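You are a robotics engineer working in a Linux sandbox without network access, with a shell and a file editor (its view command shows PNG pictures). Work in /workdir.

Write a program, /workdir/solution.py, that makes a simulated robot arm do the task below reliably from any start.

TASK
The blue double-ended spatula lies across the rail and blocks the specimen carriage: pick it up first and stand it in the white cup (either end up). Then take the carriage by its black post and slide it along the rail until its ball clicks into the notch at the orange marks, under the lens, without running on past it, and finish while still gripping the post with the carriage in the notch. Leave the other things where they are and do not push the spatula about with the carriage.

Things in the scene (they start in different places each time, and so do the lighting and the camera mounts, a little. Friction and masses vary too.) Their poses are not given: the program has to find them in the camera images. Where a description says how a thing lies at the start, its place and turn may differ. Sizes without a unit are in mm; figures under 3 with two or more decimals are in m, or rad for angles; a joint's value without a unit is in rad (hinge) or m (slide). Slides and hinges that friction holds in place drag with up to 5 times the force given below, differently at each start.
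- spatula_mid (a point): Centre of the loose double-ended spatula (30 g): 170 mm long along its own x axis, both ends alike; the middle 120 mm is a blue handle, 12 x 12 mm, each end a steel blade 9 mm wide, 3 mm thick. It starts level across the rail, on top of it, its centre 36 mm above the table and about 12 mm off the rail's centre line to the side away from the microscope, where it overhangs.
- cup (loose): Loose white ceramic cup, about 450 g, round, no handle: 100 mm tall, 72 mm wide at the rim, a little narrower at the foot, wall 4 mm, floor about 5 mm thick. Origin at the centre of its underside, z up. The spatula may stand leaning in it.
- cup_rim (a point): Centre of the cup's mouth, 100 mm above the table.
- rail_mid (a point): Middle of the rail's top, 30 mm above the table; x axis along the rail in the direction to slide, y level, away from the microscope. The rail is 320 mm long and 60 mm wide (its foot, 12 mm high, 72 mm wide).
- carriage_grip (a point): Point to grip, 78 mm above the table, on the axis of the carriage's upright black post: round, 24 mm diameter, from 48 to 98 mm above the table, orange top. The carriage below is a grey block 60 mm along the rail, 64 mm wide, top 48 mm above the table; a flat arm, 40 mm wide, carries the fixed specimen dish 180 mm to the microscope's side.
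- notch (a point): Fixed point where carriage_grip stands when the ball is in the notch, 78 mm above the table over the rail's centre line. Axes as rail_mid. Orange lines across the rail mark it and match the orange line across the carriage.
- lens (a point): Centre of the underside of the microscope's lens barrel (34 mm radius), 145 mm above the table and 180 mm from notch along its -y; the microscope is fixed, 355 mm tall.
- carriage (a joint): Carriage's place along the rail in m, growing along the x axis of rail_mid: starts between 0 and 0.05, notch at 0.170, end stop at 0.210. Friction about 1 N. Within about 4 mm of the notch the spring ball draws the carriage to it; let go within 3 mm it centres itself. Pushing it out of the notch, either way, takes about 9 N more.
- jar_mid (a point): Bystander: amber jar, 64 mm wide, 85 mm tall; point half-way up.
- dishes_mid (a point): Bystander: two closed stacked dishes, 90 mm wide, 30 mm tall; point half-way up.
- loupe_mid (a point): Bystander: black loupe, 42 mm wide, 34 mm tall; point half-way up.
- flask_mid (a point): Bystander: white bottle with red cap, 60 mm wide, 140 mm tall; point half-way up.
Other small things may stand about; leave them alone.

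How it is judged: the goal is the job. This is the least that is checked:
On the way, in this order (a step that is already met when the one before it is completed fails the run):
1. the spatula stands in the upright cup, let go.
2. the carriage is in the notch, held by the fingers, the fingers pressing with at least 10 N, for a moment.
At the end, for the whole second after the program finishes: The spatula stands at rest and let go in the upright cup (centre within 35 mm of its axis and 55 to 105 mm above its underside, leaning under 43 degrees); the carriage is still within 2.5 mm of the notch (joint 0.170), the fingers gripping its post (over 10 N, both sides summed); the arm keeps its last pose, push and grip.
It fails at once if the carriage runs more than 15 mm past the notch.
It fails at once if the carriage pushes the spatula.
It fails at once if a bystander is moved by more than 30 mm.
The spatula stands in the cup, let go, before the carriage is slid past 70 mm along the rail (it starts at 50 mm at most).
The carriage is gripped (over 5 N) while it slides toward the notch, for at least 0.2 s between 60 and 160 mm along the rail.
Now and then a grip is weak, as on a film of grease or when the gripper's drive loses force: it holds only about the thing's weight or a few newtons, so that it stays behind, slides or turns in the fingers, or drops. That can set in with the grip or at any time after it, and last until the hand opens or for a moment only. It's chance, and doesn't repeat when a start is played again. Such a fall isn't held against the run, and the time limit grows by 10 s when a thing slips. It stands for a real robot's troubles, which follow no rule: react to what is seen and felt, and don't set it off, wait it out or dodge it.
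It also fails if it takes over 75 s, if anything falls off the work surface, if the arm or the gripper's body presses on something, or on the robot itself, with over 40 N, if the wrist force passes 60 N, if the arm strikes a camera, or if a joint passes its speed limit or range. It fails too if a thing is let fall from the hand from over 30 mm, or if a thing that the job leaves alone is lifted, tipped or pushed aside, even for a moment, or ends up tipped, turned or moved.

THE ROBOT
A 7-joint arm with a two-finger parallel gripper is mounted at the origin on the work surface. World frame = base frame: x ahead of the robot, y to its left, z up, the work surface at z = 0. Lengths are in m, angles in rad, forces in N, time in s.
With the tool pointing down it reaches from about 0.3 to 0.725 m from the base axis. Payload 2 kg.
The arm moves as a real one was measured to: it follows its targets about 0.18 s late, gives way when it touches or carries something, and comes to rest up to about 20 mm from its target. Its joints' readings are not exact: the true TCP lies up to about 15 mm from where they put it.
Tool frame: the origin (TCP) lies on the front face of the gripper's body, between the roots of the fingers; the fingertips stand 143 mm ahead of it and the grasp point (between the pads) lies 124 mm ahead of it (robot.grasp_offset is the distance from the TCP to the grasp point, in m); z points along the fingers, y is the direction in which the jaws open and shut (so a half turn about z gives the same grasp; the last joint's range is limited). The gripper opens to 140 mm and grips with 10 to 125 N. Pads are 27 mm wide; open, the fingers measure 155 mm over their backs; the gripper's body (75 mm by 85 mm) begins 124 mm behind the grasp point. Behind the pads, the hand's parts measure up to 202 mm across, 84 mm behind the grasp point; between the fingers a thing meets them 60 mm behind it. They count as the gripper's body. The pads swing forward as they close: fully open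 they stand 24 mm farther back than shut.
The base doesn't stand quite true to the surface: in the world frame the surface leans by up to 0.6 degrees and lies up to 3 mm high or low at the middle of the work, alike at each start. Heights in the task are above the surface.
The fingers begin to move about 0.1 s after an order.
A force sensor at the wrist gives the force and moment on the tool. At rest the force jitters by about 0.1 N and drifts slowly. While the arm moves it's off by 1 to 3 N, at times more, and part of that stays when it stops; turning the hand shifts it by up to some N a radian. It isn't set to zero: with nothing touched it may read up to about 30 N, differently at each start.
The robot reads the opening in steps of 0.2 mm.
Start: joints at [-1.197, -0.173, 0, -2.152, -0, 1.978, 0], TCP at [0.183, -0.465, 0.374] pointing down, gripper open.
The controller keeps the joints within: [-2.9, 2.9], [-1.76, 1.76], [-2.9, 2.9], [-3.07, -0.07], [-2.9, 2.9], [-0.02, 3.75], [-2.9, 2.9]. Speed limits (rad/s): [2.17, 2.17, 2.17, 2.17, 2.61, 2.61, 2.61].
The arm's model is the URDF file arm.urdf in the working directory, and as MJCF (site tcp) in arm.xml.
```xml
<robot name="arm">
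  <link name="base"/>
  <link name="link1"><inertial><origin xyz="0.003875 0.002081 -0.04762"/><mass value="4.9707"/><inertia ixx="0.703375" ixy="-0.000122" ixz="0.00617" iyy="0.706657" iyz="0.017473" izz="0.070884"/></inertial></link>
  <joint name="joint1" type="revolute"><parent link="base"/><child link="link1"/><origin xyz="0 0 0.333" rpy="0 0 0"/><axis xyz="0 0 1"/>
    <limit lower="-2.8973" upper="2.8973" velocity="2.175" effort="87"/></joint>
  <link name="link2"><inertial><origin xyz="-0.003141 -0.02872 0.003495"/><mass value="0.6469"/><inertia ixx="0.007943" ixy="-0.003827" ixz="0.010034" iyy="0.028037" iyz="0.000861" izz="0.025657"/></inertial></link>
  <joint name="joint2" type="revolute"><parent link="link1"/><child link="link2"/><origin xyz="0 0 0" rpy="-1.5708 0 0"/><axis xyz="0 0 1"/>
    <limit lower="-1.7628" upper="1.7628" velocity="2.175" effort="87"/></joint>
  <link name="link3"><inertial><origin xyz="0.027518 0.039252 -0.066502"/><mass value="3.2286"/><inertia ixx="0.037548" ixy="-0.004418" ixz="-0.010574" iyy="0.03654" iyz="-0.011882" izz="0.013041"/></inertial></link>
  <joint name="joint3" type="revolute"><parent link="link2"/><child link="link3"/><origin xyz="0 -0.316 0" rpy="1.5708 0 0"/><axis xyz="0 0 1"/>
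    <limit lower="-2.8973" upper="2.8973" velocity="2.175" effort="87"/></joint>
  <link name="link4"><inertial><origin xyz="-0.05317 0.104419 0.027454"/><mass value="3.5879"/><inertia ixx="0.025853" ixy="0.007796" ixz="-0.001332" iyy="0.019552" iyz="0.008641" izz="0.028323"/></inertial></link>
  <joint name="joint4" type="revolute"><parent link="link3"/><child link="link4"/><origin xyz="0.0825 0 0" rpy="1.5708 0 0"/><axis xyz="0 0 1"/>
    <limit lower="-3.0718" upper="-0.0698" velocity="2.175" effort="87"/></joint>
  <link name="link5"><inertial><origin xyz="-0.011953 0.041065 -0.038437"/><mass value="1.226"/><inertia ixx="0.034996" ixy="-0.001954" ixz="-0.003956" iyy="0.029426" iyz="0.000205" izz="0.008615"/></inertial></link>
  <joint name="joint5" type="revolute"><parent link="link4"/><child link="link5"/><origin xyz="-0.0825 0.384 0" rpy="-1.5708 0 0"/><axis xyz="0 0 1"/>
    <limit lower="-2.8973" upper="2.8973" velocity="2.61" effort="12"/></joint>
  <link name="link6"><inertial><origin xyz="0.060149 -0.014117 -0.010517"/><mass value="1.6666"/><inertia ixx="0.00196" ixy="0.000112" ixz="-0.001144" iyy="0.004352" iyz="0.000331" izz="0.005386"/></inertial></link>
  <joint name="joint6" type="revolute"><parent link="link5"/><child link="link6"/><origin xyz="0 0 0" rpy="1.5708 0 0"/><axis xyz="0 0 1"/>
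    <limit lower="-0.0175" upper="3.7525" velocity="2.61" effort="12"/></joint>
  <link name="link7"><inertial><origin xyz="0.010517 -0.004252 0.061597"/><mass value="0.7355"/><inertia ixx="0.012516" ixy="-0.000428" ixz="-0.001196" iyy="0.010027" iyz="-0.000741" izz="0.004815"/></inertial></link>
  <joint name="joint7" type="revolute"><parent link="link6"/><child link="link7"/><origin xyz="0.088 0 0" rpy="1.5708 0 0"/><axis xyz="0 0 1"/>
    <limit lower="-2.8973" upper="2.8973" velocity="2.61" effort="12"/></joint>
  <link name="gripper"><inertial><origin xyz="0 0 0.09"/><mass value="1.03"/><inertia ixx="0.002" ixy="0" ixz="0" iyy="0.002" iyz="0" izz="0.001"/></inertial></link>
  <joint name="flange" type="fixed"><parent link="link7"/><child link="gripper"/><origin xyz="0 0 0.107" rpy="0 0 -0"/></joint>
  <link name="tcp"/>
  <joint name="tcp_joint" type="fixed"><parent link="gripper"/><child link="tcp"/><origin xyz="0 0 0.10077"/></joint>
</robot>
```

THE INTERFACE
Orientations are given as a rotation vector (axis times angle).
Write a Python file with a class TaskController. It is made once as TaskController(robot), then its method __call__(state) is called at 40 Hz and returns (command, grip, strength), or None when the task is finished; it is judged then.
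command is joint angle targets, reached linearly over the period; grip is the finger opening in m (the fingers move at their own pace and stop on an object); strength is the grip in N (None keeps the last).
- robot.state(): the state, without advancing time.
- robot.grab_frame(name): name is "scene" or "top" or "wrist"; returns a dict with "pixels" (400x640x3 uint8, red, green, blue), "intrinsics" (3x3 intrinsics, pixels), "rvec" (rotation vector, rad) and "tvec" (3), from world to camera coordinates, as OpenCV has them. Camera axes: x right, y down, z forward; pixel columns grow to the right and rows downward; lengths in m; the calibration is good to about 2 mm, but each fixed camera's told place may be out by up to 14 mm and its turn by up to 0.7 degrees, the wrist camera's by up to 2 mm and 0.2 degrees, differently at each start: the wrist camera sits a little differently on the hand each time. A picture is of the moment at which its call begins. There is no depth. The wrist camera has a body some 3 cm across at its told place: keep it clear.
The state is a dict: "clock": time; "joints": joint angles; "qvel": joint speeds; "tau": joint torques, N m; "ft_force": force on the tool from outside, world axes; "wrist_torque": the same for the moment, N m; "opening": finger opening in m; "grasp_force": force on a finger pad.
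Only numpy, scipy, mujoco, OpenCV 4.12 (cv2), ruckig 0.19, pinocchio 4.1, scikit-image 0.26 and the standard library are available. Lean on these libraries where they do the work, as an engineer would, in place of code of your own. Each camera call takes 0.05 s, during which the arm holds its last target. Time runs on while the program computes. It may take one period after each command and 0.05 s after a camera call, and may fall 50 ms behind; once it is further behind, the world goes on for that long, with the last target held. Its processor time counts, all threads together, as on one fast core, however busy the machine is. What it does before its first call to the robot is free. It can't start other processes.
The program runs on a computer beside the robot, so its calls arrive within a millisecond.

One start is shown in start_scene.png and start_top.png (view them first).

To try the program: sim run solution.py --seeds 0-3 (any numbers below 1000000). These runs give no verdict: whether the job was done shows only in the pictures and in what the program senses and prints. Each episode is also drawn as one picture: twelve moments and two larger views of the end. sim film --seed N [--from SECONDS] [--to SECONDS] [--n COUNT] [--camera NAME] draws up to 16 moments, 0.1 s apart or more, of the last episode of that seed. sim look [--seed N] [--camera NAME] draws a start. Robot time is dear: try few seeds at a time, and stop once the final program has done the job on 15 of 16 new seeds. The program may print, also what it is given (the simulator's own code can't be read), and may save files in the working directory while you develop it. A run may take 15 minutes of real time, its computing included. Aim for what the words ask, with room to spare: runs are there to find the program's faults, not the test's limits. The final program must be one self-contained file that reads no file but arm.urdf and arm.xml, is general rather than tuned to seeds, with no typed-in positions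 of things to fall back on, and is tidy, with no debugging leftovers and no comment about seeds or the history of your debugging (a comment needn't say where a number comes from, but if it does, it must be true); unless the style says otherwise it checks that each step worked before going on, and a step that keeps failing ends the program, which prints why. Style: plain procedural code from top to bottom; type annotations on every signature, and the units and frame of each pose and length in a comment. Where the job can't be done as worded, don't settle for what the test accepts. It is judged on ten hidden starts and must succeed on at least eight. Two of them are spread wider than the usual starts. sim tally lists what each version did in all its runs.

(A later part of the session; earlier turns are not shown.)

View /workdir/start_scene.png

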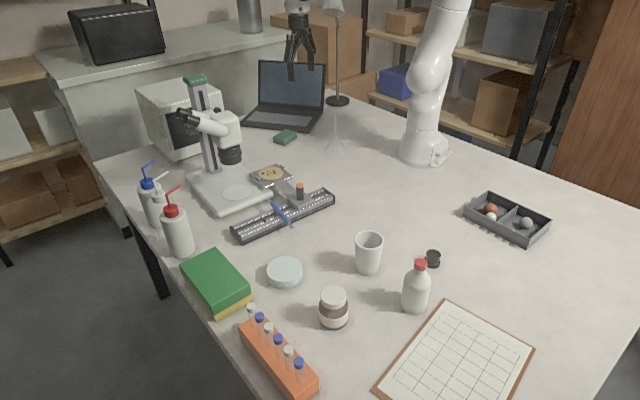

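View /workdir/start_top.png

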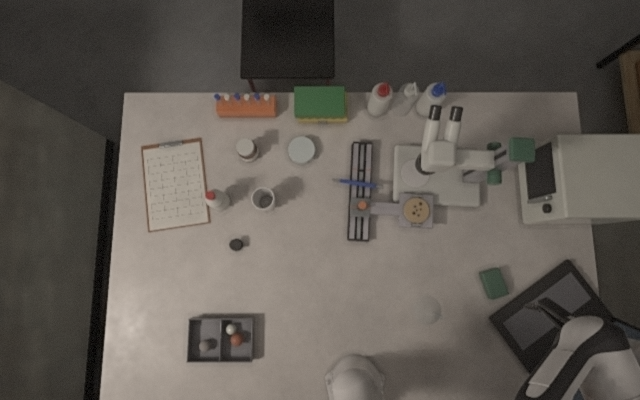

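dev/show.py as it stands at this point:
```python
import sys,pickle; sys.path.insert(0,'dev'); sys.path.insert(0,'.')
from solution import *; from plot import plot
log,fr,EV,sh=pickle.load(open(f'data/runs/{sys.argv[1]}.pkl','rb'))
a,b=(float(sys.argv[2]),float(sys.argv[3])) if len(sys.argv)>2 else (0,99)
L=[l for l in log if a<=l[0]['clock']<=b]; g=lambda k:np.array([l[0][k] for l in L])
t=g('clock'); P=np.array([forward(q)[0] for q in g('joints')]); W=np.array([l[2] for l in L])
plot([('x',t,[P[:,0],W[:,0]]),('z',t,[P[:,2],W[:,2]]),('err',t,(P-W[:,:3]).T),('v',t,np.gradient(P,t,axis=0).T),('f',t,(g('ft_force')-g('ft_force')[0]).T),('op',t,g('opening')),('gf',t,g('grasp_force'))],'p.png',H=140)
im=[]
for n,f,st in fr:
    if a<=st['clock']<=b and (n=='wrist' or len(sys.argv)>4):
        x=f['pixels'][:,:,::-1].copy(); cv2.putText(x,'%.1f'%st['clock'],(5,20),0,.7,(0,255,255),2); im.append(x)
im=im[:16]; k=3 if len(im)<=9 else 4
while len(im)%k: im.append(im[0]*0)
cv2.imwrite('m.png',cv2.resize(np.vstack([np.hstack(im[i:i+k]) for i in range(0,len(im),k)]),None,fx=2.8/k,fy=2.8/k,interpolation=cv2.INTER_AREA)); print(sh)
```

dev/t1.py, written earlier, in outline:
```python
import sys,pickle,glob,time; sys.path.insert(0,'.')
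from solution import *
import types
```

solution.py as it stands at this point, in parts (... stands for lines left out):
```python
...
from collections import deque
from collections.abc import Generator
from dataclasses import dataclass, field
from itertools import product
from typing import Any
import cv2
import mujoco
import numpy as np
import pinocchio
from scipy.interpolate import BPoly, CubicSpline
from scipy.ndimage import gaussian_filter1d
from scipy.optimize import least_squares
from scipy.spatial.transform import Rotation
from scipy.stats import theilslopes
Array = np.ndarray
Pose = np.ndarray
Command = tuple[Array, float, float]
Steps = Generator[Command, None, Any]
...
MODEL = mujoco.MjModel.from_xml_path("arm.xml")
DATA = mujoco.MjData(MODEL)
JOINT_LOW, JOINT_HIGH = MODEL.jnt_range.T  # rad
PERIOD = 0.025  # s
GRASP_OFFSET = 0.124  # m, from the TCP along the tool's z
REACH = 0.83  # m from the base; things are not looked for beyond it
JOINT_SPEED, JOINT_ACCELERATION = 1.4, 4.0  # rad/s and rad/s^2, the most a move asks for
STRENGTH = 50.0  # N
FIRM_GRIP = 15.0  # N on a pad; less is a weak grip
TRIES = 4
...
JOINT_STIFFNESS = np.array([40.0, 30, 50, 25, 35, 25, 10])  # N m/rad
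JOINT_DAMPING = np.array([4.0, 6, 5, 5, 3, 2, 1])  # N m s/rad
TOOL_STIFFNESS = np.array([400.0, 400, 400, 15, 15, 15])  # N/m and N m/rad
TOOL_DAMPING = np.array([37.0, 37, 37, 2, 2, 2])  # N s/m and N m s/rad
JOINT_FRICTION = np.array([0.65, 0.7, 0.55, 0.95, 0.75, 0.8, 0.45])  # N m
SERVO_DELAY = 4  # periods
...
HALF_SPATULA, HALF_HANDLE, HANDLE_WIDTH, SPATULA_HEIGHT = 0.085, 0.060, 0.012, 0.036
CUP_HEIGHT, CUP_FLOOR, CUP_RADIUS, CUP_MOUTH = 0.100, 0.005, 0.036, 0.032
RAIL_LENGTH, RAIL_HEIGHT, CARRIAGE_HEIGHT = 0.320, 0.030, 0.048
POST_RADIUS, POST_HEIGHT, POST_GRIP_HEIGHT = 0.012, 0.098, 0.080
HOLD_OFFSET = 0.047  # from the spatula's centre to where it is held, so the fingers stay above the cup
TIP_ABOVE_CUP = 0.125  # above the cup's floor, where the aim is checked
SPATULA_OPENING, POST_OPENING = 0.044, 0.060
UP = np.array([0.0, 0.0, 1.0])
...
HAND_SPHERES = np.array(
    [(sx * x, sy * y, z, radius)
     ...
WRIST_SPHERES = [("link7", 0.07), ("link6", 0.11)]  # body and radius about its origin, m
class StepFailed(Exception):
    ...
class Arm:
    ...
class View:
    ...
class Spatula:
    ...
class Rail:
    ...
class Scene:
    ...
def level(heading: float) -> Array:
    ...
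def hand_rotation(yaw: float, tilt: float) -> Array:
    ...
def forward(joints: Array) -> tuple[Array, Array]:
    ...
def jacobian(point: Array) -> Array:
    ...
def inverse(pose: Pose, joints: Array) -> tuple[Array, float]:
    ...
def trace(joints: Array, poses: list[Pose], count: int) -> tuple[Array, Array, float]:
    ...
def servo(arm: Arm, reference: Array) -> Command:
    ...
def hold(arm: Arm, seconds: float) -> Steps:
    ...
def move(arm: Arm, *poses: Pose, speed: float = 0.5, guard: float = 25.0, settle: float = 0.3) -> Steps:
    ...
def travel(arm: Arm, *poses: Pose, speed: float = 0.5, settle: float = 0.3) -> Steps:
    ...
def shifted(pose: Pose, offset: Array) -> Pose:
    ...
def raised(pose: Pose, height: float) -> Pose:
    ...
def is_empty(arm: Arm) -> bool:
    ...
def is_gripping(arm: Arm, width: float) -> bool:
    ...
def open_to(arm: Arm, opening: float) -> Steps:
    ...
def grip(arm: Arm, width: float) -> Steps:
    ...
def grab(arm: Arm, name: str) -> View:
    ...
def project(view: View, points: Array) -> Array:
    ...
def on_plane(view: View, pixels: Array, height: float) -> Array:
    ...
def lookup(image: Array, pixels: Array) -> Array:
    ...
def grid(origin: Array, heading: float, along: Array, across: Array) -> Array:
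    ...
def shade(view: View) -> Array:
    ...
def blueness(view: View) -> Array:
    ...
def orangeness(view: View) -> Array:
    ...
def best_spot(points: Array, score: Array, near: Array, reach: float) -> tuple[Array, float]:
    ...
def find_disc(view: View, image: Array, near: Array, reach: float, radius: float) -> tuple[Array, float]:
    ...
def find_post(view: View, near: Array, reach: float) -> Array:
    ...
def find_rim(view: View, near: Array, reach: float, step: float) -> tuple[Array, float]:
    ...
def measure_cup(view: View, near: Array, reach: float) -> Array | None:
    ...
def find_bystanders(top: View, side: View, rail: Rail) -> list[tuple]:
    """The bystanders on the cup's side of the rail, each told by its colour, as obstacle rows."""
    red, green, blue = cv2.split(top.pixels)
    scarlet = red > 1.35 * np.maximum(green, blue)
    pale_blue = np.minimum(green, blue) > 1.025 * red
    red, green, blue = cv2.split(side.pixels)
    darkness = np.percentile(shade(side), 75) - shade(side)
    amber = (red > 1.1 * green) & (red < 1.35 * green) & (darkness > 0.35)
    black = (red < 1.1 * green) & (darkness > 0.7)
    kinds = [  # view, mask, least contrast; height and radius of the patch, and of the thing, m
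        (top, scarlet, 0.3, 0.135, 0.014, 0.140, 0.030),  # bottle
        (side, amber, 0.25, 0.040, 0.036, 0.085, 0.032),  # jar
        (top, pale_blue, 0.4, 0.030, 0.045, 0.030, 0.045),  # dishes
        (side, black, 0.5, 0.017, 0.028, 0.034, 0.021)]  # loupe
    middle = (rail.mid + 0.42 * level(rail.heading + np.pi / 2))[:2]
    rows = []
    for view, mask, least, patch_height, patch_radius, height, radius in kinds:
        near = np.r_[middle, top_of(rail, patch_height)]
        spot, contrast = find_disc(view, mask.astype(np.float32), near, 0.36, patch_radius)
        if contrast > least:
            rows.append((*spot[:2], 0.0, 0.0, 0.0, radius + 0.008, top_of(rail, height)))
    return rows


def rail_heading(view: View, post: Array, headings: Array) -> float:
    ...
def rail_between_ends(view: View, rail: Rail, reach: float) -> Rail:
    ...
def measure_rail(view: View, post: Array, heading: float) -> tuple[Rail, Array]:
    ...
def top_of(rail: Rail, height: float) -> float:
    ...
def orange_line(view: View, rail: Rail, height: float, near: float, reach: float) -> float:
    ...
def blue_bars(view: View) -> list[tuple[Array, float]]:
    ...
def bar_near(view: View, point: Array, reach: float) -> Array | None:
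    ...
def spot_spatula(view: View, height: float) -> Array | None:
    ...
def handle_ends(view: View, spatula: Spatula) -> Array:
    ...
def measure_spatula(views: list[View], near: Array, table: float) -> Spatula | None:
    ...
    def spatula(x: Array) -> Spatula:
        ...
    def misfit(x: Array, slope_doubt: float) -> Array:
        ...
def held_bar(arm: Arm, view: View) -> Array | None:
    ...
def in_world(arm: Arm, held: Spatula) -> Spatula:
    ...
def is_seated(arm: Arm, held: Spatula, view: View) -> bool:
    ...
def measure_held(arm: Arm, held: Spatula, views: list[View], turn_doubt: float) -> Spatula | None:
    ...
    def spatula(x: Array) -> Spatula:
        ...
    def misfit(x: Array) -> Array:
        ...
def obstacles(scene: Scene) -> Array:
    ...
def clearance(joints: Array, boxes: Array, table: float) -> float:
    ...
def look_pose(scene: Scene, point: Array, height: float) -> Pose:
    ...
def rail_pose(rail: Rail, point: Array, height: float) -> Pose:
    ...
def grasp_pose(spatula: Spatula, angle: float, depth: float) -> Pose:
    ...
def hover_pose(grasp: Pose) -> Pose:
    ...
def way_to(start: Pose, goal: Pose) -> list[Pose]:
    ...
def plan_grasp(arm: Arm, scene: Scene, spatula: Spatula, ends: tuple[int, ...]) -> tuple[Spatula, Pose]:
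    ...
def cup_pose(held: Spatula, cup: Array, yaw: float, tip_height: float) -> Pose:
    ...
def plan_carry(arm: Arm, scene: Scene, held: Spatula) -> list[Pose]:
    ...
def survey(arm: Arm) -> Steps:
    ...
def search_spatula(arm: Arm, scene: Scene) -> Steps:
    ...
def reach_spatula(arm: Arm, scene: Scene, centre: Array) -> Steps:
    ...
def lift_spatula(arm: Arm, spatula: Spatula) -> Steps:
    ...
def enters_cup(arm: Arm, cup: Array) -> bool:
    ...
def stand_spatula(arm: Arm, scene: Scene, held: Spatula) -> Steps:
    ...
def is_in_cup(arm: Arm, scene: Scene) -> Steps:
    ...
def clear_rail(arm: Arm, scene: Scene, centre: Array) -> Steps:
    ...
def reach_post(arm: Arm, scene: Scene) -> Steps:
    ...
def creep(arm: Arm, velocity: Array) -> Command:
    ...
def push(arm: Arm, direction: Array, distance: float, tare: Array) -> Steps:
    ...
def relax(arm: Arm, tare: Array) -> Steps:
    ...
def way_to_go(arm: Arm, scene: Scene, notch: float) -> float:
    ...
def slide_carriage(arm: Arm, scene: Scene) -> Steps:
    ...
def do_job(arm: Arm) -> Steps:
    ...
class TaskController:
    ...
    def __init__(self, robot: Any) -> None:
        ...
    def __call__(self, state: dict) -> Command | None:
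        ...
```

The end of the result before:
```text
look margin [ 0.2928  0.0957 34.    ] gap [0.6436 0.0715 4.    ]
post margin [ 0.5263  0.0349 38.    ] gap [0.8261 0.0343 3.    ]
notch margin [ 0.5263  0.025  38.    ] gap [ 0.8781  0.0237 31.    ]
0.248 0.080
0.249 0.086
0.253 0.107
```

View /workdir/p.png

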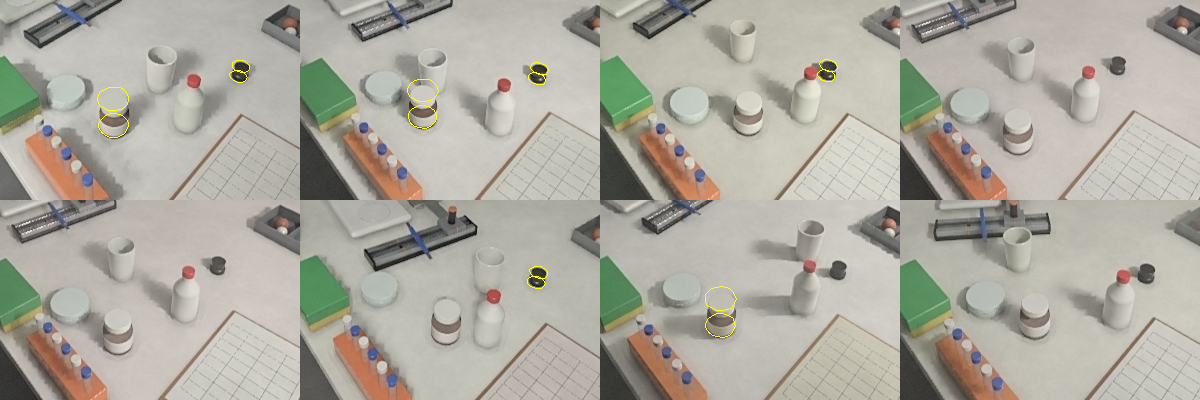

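```bash
cd /workdir; sed -i 's/(side, amber, 0.25,/(side, amber, 0.15,/; s/(darkness > 0.7)/(darkness > 0.55)/; s/(side, black, 0.5,/(side, black, 0.45,/' solution.py; python dev/t3.py >/dev/null; sim run dev/wrap.py --seeds 7,104,139,109
```

View /workdir/p.png

```text
seed 7: ran (30.74 s, 0.49 s of it while the program computed)
  peaks (forces smoothed over 0.04 s; joint_speed as a share of its limit): {'wrist_N': 10.61, 'joint_speed': 0.64}
  printed:
      4.3 measure_cup -> [0.6268 0.142  0.1038]
      5.6 measure_rail -> (([ 0.5933 -0.0297  0.0353], -0.5914), [0.5382 0.0068 0.1033])
      5.6 find_bystanders -> ((0.5643, 0.4163, 0.0000, 0.0000, 0.0000, 0.0380, 0.1453), (0.7637, 0.1952, 0.0000, 0.0000, 0.0000, 0.0530, 0.0353))
      5.6 measure_spatula -> ([ 0.6218 -0.0306  0.042 ], [0.49   0.8717 0.    ])
      5.6 plan_grasp -> (([ 0.6218 -0.0306  0.042 ], [-0.49   -0.8717 -0.    ]), [ 0.6456  0.0119  0.0456  1.0587 -0.4363])
      7.5 measure_spatula -> ([ 0.6209 -0.0296  0.0402], [0.4869 0.8734 0.0007])
      7.5 plan_grasp -> (([ 0.6209 -0.0296  0.0402], [-0.4869 -0.8734 -0.0007]), [ 0.6446  0.0129  0.0438  1.0622 -0.4356])
     10.4 measure_held -> ([-0.0423  0.001   0.024 ], [-0.9052  0.      0.425 ])
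     11.0 is_seated -> True
     11.0 plan_carry -> ([0.6446 0.0129 0.2847 1.0622 0.    ], [0.605  0.1812 0.2847 2.0553 0.    ], [0.605  0.1812 0.2647 2.0553 0.9049])
     14.2 measure_cup -> [0.6226 0.1383 0.0987]
     14.2 is_seated -> True
     16.3 enters_cup -> True
     17.3 GUARD 3.0 at [0.6139 0.1526 0.1374 2.0553 0.9049] short by [ 0.0008 -0.0016 -0.0078]
     18.6-20.4 is_in_cup -> True
     22.0 measure_rail -> (([ 0.5924 -0.0283  0.0373], -0.5843), [0.537  0.0072 0.1053])
     20.4-23.4 reach_post -> 0.0686
     24.1 way_to_go -> 0.1338
     26.9 way_to_go -> 0.0312
     29.2 way_to_go -> 0.0009
    Done: the carriage is held 0.9 mm from the marks.
    saved run 3
seed 104: ran (32.55 s, 0.38 s of it while the program computed)
  peaks (forces smoothed over 0.04 s; joint_speed as a share of its limit): {'wrist_N': 10.97, 'joint_speed': 0.64}
  printed:
      4.5 measure_cup -> [0.5795 0.1697 0.1042]
      5.8 measure_rail -> (([ 0.5448 -0.0037  0.0361], 0.1517), [ 0.4741 -0.0146  0.1041])
      5.8 find_bystanders -> ((0.6114, 0.4120, 0.0000, 0.0000, 0.0000, 0.0380, 0.1461), (0.1604, 0.3755, 0.0000, 0.0000, 0.0000, 0.0400, 0.0911), (0.7626, 0.1977, 0.0000, 0.0000, 0.0000, 0.0530, 0.0361), (0.3990, 0.4085, 0.0000, 0.0000, 0.0000, 0.0290, 0.0401))
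      5.8 measure_spatula -> ([0.5686 0.0135 0.0406], [-0.1301  0.9915  0.0003])
      5.8 plan_grasp -> (([0.5686 0.0135 0.0406], [ 0.1301 -0.9915 -0.0003]), [ 0.5623  0.0618  0.0443  1.7012 -0.436 ])
      7.7 measure_spatula -> ([0.5679 0.0165 0.0401], [-0.1309  0.9914  0.0006])
      7.7 plan_grasp -> (([0.5679 0.0165 0.0401], [ 0.1309 -0.9914 -0.0006]), [ 0.5616  0.0644  0.0439  1.7021 -0.3485])
     10.6 measure_held -> ([-0.0436  0.0007  0.0199], [-0.9392  0.      0.3434])
     11.2 is_seated -> True
     11.2 plan_carry -> ([0.5616 0.0644 0.2844 1.7021 0.    ], [0.6003 0.2093 0.2844 1.0703 0.    ], [0.6003 0.2093 0.2644 1.0703 0.9934])
     14.8 measure_cup -> None
     14.8 is_seated -> True
     16.8 enters_cup -> True
     19.4-22.1 is_in_cup -> True
     23.8 measure_rail -> (([ 0.5431 -0.0052  0.0364], 0.1576), [ 0.4722 -0.0167  0.1044])
     22.1-25.2 reach_post -> 0.0688
     25.9 way_to_go -> 0.1401
     28.8 way_to_go -> 0.0302
     31.1 way_to_go -> 0.0006
    Done: the carriage is held 0.6 mm from the marks.
    saved run 4
seed 139: ran (31.5 s, 1.12 s of it while the program computed)
  peaks (forces smoothed over 0.04 s; joint_speed as a share of its limit): {'wrist_N': 11.09, 'joint_speed': 0.65}
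  printed:
      5.2 measure_cup -> [0.4917 0.1875 0.1021]
      6.3 measure_rail -> (([0.5738 0.0805 0.0359], 0.0522), [0.5113 0.0778 0.1039])
      6.3 find_bystanders -> ((0.5967, 0.4316, 0.0000, 0.0000, 0.0000, 0.0380, 0.1459), (0.7618, 0.3199, 0.0000, 0.0000, 0.0000, 0.0400, 0.0909), (0.7656, 0.2112, 0.0000, 0.0000, 0.0000, 0.0530, 0.0359), (0.4462, 0.3593, 0.0000, 0.0000, 0.0000, 0.0290, 0.0399))
      6.3 measure_spatula -> ([0.6106 0.0906 0.0435], [0.0132 0.9999 0.0002])
      6.3 plan_grasp -> (([0.6106 0.0906 0.0435], [-0.0132 -0.9999 -0.0002]), [ 0.6113  0.1399  0.0468  1.5576 -0.6107])
      8.4 measure_spatula -> ([0.6104 0.0931 0.0403], [0.0115 0.9999 0.0008])
      8.4 plan_grasp -> (([0.6104 0.0931 0.0403], [-0.0115 -0.9999 -0.0008]), [ 0.611   0.1421  0.0438  1.5593 -0.5228])
     11.3 measure_held -> ([-0.0399  0.001   0.0272], [-0.8649  0.      0.5019])
     11.9 is_seated -> True
     11.9 plan_carry -> ([0.611  0.1421 0.2826 1.5593 0.    ], [0.4979 0.232  0.2826 1.4114 0.    ], [0.4979 0.232  0.2626 1.4114 0.8181])
     14.6 measure_cup -> [0.4891 0.1814 0.1019]
     14.6 is_seated -> True
     16.7 enters_cup -> True
     18.0 GUARD 3.0 at [0.4906 0.1965 0.1329 1.4114 0.8181] short by [-0.     -0.0001 -0.0005]
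     19.4-21.5 is_in_cup -> True
     22.9 measure_rail -> (([0.5725 0.0808 0.0369], 0.0564), [0.5104 0.0766 0.1049])
     21.5-24.3 reach_post -> 0.0688
     25.0 way_to_go -> 0.1302
     27.7 way_to_go -> 0.0302
     30.0 way_to_go -> 0.0010
    Done: the carriage is held 1.0 mm from the marks.
    saved run 2
seed 109: ran (33.38 s, 0.68 s of it while the program computed)
  peaks (forces smoothed over 0.04 s; joint_speed as a share of its limit): {'wrist_N': 8.21, 'joint_speed': 0.65}
  printed:
      5.4 measure_cup -> [0.5949 0.3741 0.104 ]
      7.1 measure_rail -> (([0.5285 0.0374 0.0353], -0.1707), [0.4535 0.0496 0.1033])
      7.1 find_bystanders -> ((0.4930, 0.3864, 0.0000, 0.0000, 0.0000, 0.0380, 0.1453), (0.7273, 0.2113, 0.0000, 0.0000, 0.0000, 0.0530, 0.0353))
      7.1 measure_spatula -> ([0.5603 0.0409 0.0378], [ 0.1667  0.986  -0.    ])
      7.1 plan_grasp -> (([0.5603 0.0409 0.0378], [-0.1667 -0.986   0.    ]), [ 0.5685  0.0895  0.041   1.4033 -0.6109])
      9.1 measure_spatula -> ([0.5592 0.0424 0.0373], [0.1654 0.9862 0.0002])
      9.1 plan_grasp -> (([0.5592 0.0424 0.0373], [-0.1654 -0.9862 -0.0002]), [ 0.5674  0.091   0.0406  1.4047 -0.6107])
     12.1 measure_held -> ([-0.0381 -0.0006  0.0311], [-0.819   0.      0.5739])
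     12.7 is_seated -> True
     12.7 plan_carry -> ([0.5674 0.091  0.2866 1.4047 0.    ], [0.5941 0.4079 0.2866 1.6086 0.    ], [0.5941 0.4079 0.2666 1.6086 0.7854])
     15.8 measure_cup -> [0.5922 0.3715 0.0992]
     15.8 is_seated -> True
     17.8 enters_cup -> True
     19.1 GUARD 3.0 at [0.5924 0.3827 0.1335 1.6086 0.7854] short by [ 0.     -0.0003 -0.0018]
     20.4-22.5 is_in_cup -> True
     24.5 measure_rail -> (([0.5275 0.0377 0.0366], -0.1667), [0.4515 0.0502 0.1046])
     22.5-26.0 reach_post -> 0.0685
     26.7 way_to_go -> 0.1459
     29.6 way_to_go -> 0.0307
     31.9 way_to_go -> 0.0007
    Done: the carriage is held 0.7 mm from the marks.
    saved run 1
seed 7 drawn, picture: /workdir/pics/film_7_7.png
seed 104 drawn, picture: /workdir/pics/film_7_104.png
seed 109 drawn, picture: /workdir/pics/film_7_109.png
seed 139 drawn, picture: /workdir/pics/film_7_139.png
4 run
```

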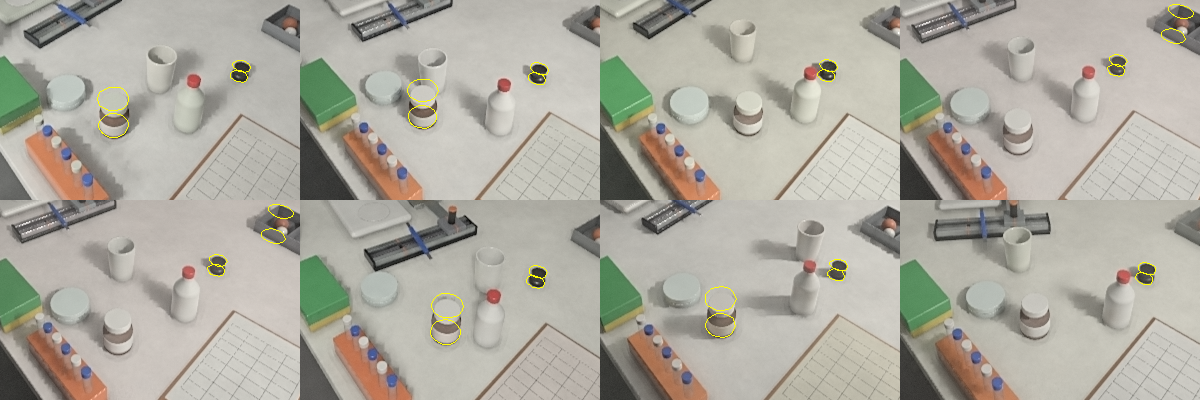

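```bash
cd /workdir; python dev/show.py 4 7 32; for r in 1 2 3 4; do python - <<E
import pickle,sys; sys.path.insert(0,'.')
from solution import *
log,fr,EV,sh=pickle.load(open('data/runs/$r.pkl','rb'))
d=level(log[-1][2][3]-np.pi/2); tare=np.mean([l[0]['ft_force'] for l in log if l[0]['opening']>.055][-10:-5],0); P0=forward(log[-1][0]['joints'])[0]
print('run $r');print(' '.join('%.1f/%.1f'%((forward(l[0]['joints'])[0]-P0)@d*1e3,(l[0]['ft_force']-tare)@d) for l in log[-80::2]))
E
done
```

View /workdir/m.png

View /workdir/pics/film_7_104.png

View /workdir/pics/film_7_7.png

```text
{'top': array([ 0.02389008, -0.0105011 ,  0.00414207]), 'scene': array([ 0.00999412, -0.00980397,  0.00329822])}
run 1
-23.6/-4.1 -21.2/-3.5 -18.7/-3.3 -16.5/-2.9 -14.5/-3.5 -12.7/-3.4 -11.0/-3.9 -9.5/-3.4 -8.1/-3.5 -6.8/-3.6 -5.6/-3.1 -4.6/-3.2 -3.3/-2.1 -1.6/0.0 0.3/-6.7 0.3/-5.4 0.3/-4.4 0.3/-4.7 0.3/-4.4 0.3/-4.5 0.2/-3.4 0.2/-2.9 0.1/-2.3 0.1/-2.6 0.1/-2.2 0.1/-1.8 0.1/-1.8 0.1/-1.8 0.0/-1.6 0.1/-1.5 0.1/-1.3 0.0/-1.2 0.0/-1.3 0.0/-1.7 0.0/-0.9 0.0/-0.6 0.0/-1.3 0.0/-1.7 0.0/-1.4 0.0/-1.4
run 2
-24.0/-3.0 -21.8/-2.8 -19.4/-2.6 -17.2/-2.2 -15.1/-2.4 -13.2/-2.5 -11.6/-1.9 -10.0/-2.3 -8.5/-2.5 -7.1/-2.7 -5.9/-2.9 -4.7/-2.4 -3.4/-0.9 -1.7/1.3 0.2/-4.7 0.2/-3.8 0.2/-3.5 0.2/-3.4 0.2/-3.5 0.2/-3.7 0.1/-2.7 0.1/-2.3 0.1/-2.1 0.1/-2.2 0.1/-1.8 0.1/-1.9 0.1/-1.8 0.0/-1.3 0.0/-1.2 0.0/-1.4 0.0/-1.2 0.0/-0.8 -0.0/-0.5 -0.0/-0.8 -0.0/-0.6 -0.0/-0.8 0.0/-0.8 -0.0/-0.7 -0.0/-0.8 -0.0/-0.6
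run 3
-24.5/-6.8 -22.2/-6.5 -19.7/-6.1 -17.3/-6.6 -15.1/-6.2 -13.2/-6.0 -11.4/-6.2 -9.8/-5.9 -8.3/-6.5 -6.9/-6.0 -5.7/-5.9 -4.5/-6.0 -3.2/-4.7 -1.5/-2.3 0.4/-8.7 0.4/-7.7 0.4/-7.1 0.3/-7.7 0.4/-7.3 0.3/-7.4 0.3/-5.6 0.2/-5.2 0.2/-4.8 0.2/-5.1 0.2/-4.8 0.2/-4.1 0.1/-3.3 0.1/-3.2 0.1/-3.2 0.1/-2.6 0.0/-1.6 0.0/-1.5 -0.0/-1.7 0.0/-2.1 0.0/-1.3 0.0/-0.8 0.0/-1.8 -0.0/-1.6 -0.0/-1.7 -0.0/-1.5
run 4
-24.2/-4.9 -22.0/-5.0 -19.5/-4.1 -17.2/-4.5 -15.2/-4.8 -13.3/-4.9 -11.6/-5.1 -10.0/-4.8 -8.5/-4.3 -7.2/-4.8 -6.0/-4.4 -4.8/-4.5 -3.6/-4.1 -2.0/-2.0 0.1/-0.9 0.3/-6.6 0.3/-5.3 0.3/-5.9 0.3/-5.7 0.3/-5.6 0.2/-4.6 0.2/-4.1 0.2/-3.8 0.2/-3.8 0.1/-3.6 0.1/-2.8 0.1/-2.2 0.1/-1.9 0.1/-2.6 0.0/-2.6 0.0/-1.2 0.0/-0.6 0.0/-1.5 -0.0/-2.2 -0.0/-0.6 -0.0/-0.2 -0.0/-1.7 0.0/-1.8 -0.0/-1.5 -0.0/-1.6
```

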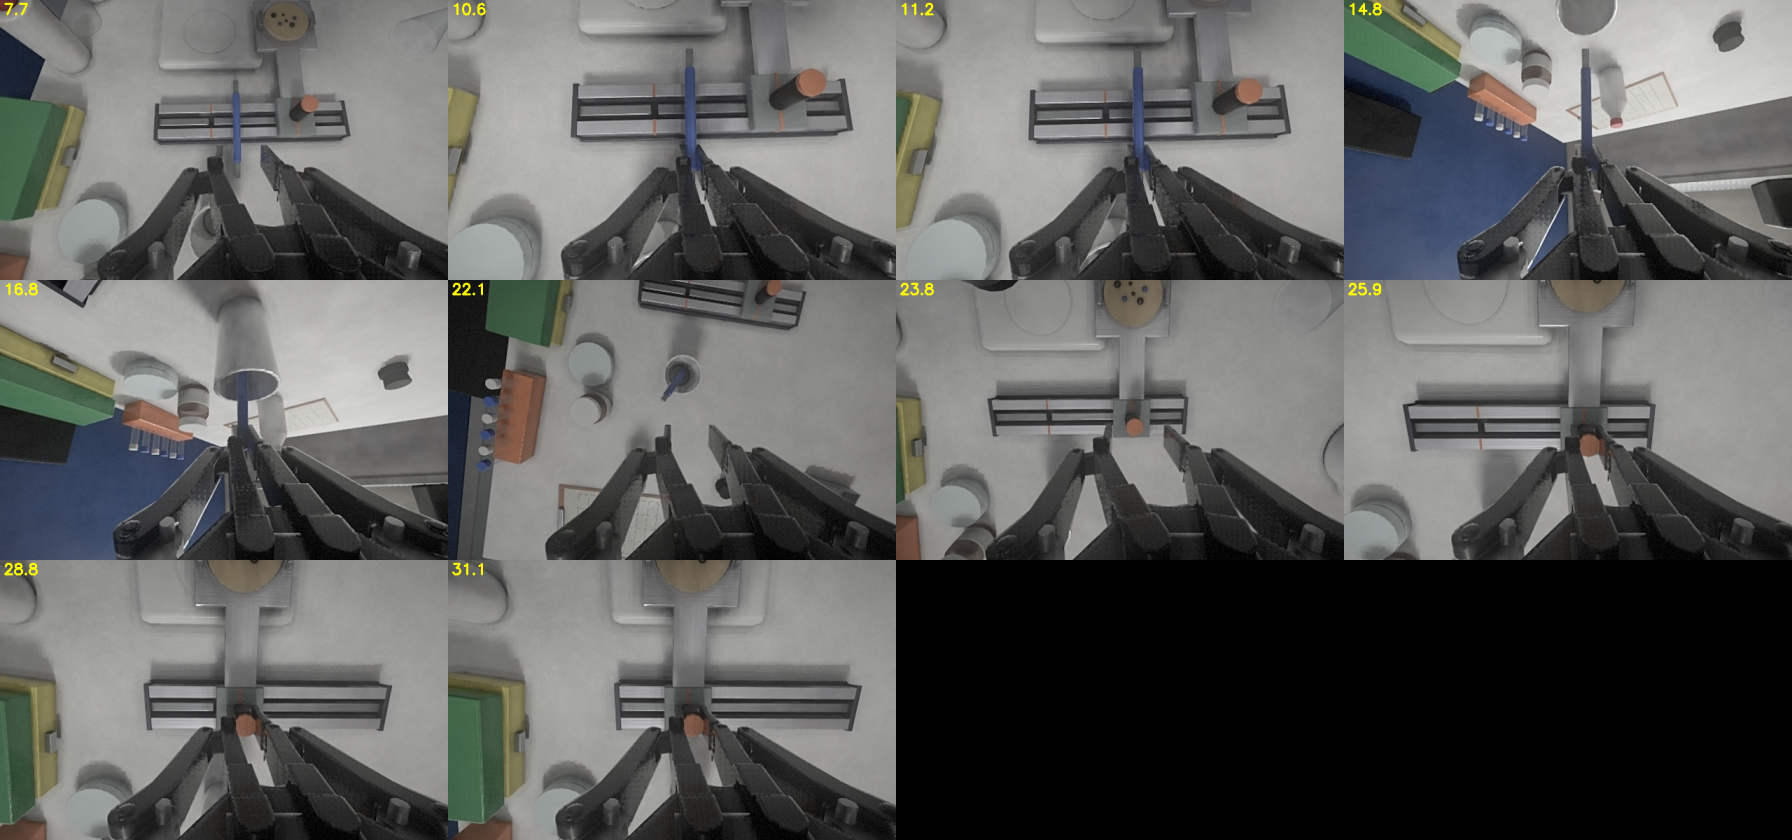

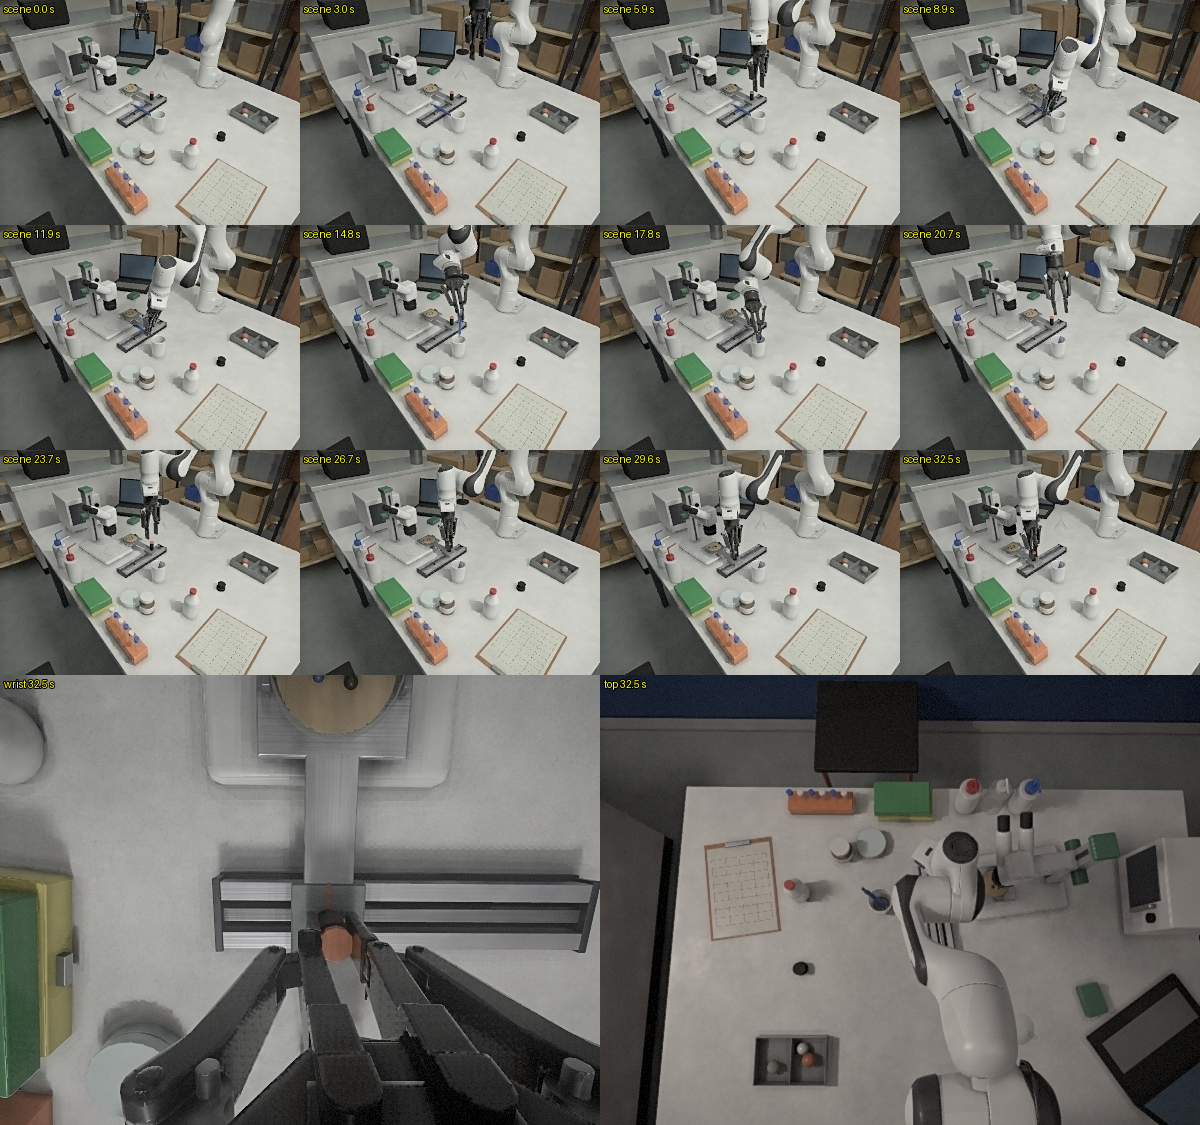

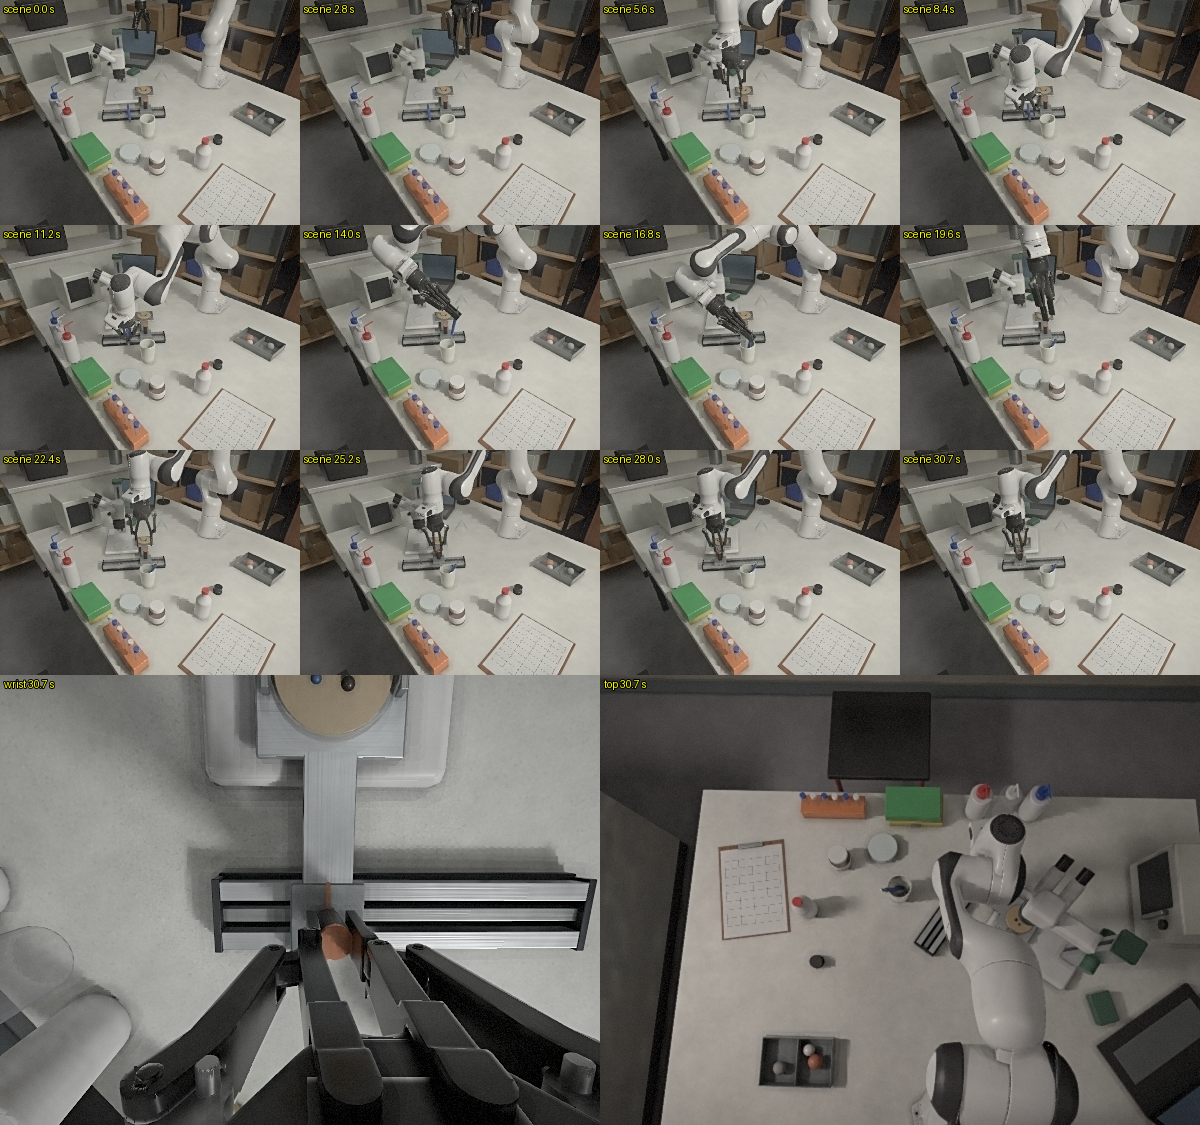

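```bash
cd /workdir; cat > dev/t4.py <<'E'
import sys,re; sys.path.insert(0,'dev')
from t1 import *
import solution as S
for r in sys.argv[1:]:
    log,fr,EV,sh=pickle.load(open(f'data/runs/{r}.pkl','rb'))
    ev=[e for e in EV if 'measure_rail' in e]
    if len(ev)<2: continue
    t=float(ev[-1].split()[0]); n=[float(x) for x in re.findall(r'-?\d+\.\d+',ev[-1])[1:]]; rail=Rail(np.array(n[:3]),n[3]); out=[]
    def warm(view,rail,height,near,reach):
        along=np.arange(near-reach,near+reach,.00025); strip=grid(np.r_[rail.mid[:2],top_of(rail,height)],rail.heading,along,np.linspace(-.028,-.020,7))
        red,_,blue=lookup(view.pixels,project(view,strip)).mean(axis=1).T; w=gaussian_filter1d((red-blue)/(red+20),4); w-=np.median(w); k=w.argmax()
        return '%.3f/%.3f@%.1f'%(w.max(),w[abs(along-along[k])>.006].max(),(along[k]-near)*1e3)
    W=[(mk(f,'wrist'),st) for nme,f,st in fr if nme=='wrist']
    cup=np.array([float(x) for x in re.findall(r'-?\d+\.\d+',EV[0])[1:]])
    out.append('cup %.2f'%find_rim(W[0][0],cup,.01,.001)[1])
    for v,st in W:
        if abs(st['clock']-t)<.06: out.append('marks '+warm(v,rail,.03,.069,.045)+' post %.2f'%find_disc(v,orangeness(v),np.array(n[4:7]),.03,.012)[1])
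        elif st['clock']>t:
            rr=rail_between_ends(v,rail,.005); out.append(warm(v,rr,.048,(forward(st['joints'])[0]-rr.mid)@level(rail.heading),.02)+' dz%.1f'%((rr.mid-rail.mid)[2]*1e3))
    print(r,*out,sep=' | ')
E
python dev/t4.py 0 1 2 3 4
```

```text
0 | cup 0.34 | marks 0.167/0.015@-0.2 post 0.21 | 0.247/0.007@1.5 dz0.2 | 0.255/0.007@1.0 dz-2.6 | 0.254/0.010@0.8 dz-3.4
1 | cup 0.38 | marks 0.199/0.016@-0.5 post 0.22 | 0.317/0.013@-1.5 dz-0.4 | 0.320/0.016@-2.0 dz-4.5 | 0.324/0.012@-2.2 dz-5.5
2 | cup 0.39 | marks 0.205/0.017@-0.2 post 0.21 | 0.330/0.015@0.5 dz-0.6 | 0.329/0.017@0.0 dz-3.4 | 0.327/0.014@0.0 dz-4.3
3 | cup 0.33 | marks 0.213/0.023@-0.2 post 0.22 | 0.289/0.008@1.0 dz-0.4 | 0.299/0.010@0.5 dz-4.5 | 0.289/0.014@0.5 dz-5.7
4 | cup 0.34 | marks 0.176/0.013@-0.2 post 0.21 | 0.228/0.006@0.5 dz-0.4 | 0.231/0.005@0.0 dz-3.4 | 0.231/0.007@0.0 dz-4.5
```

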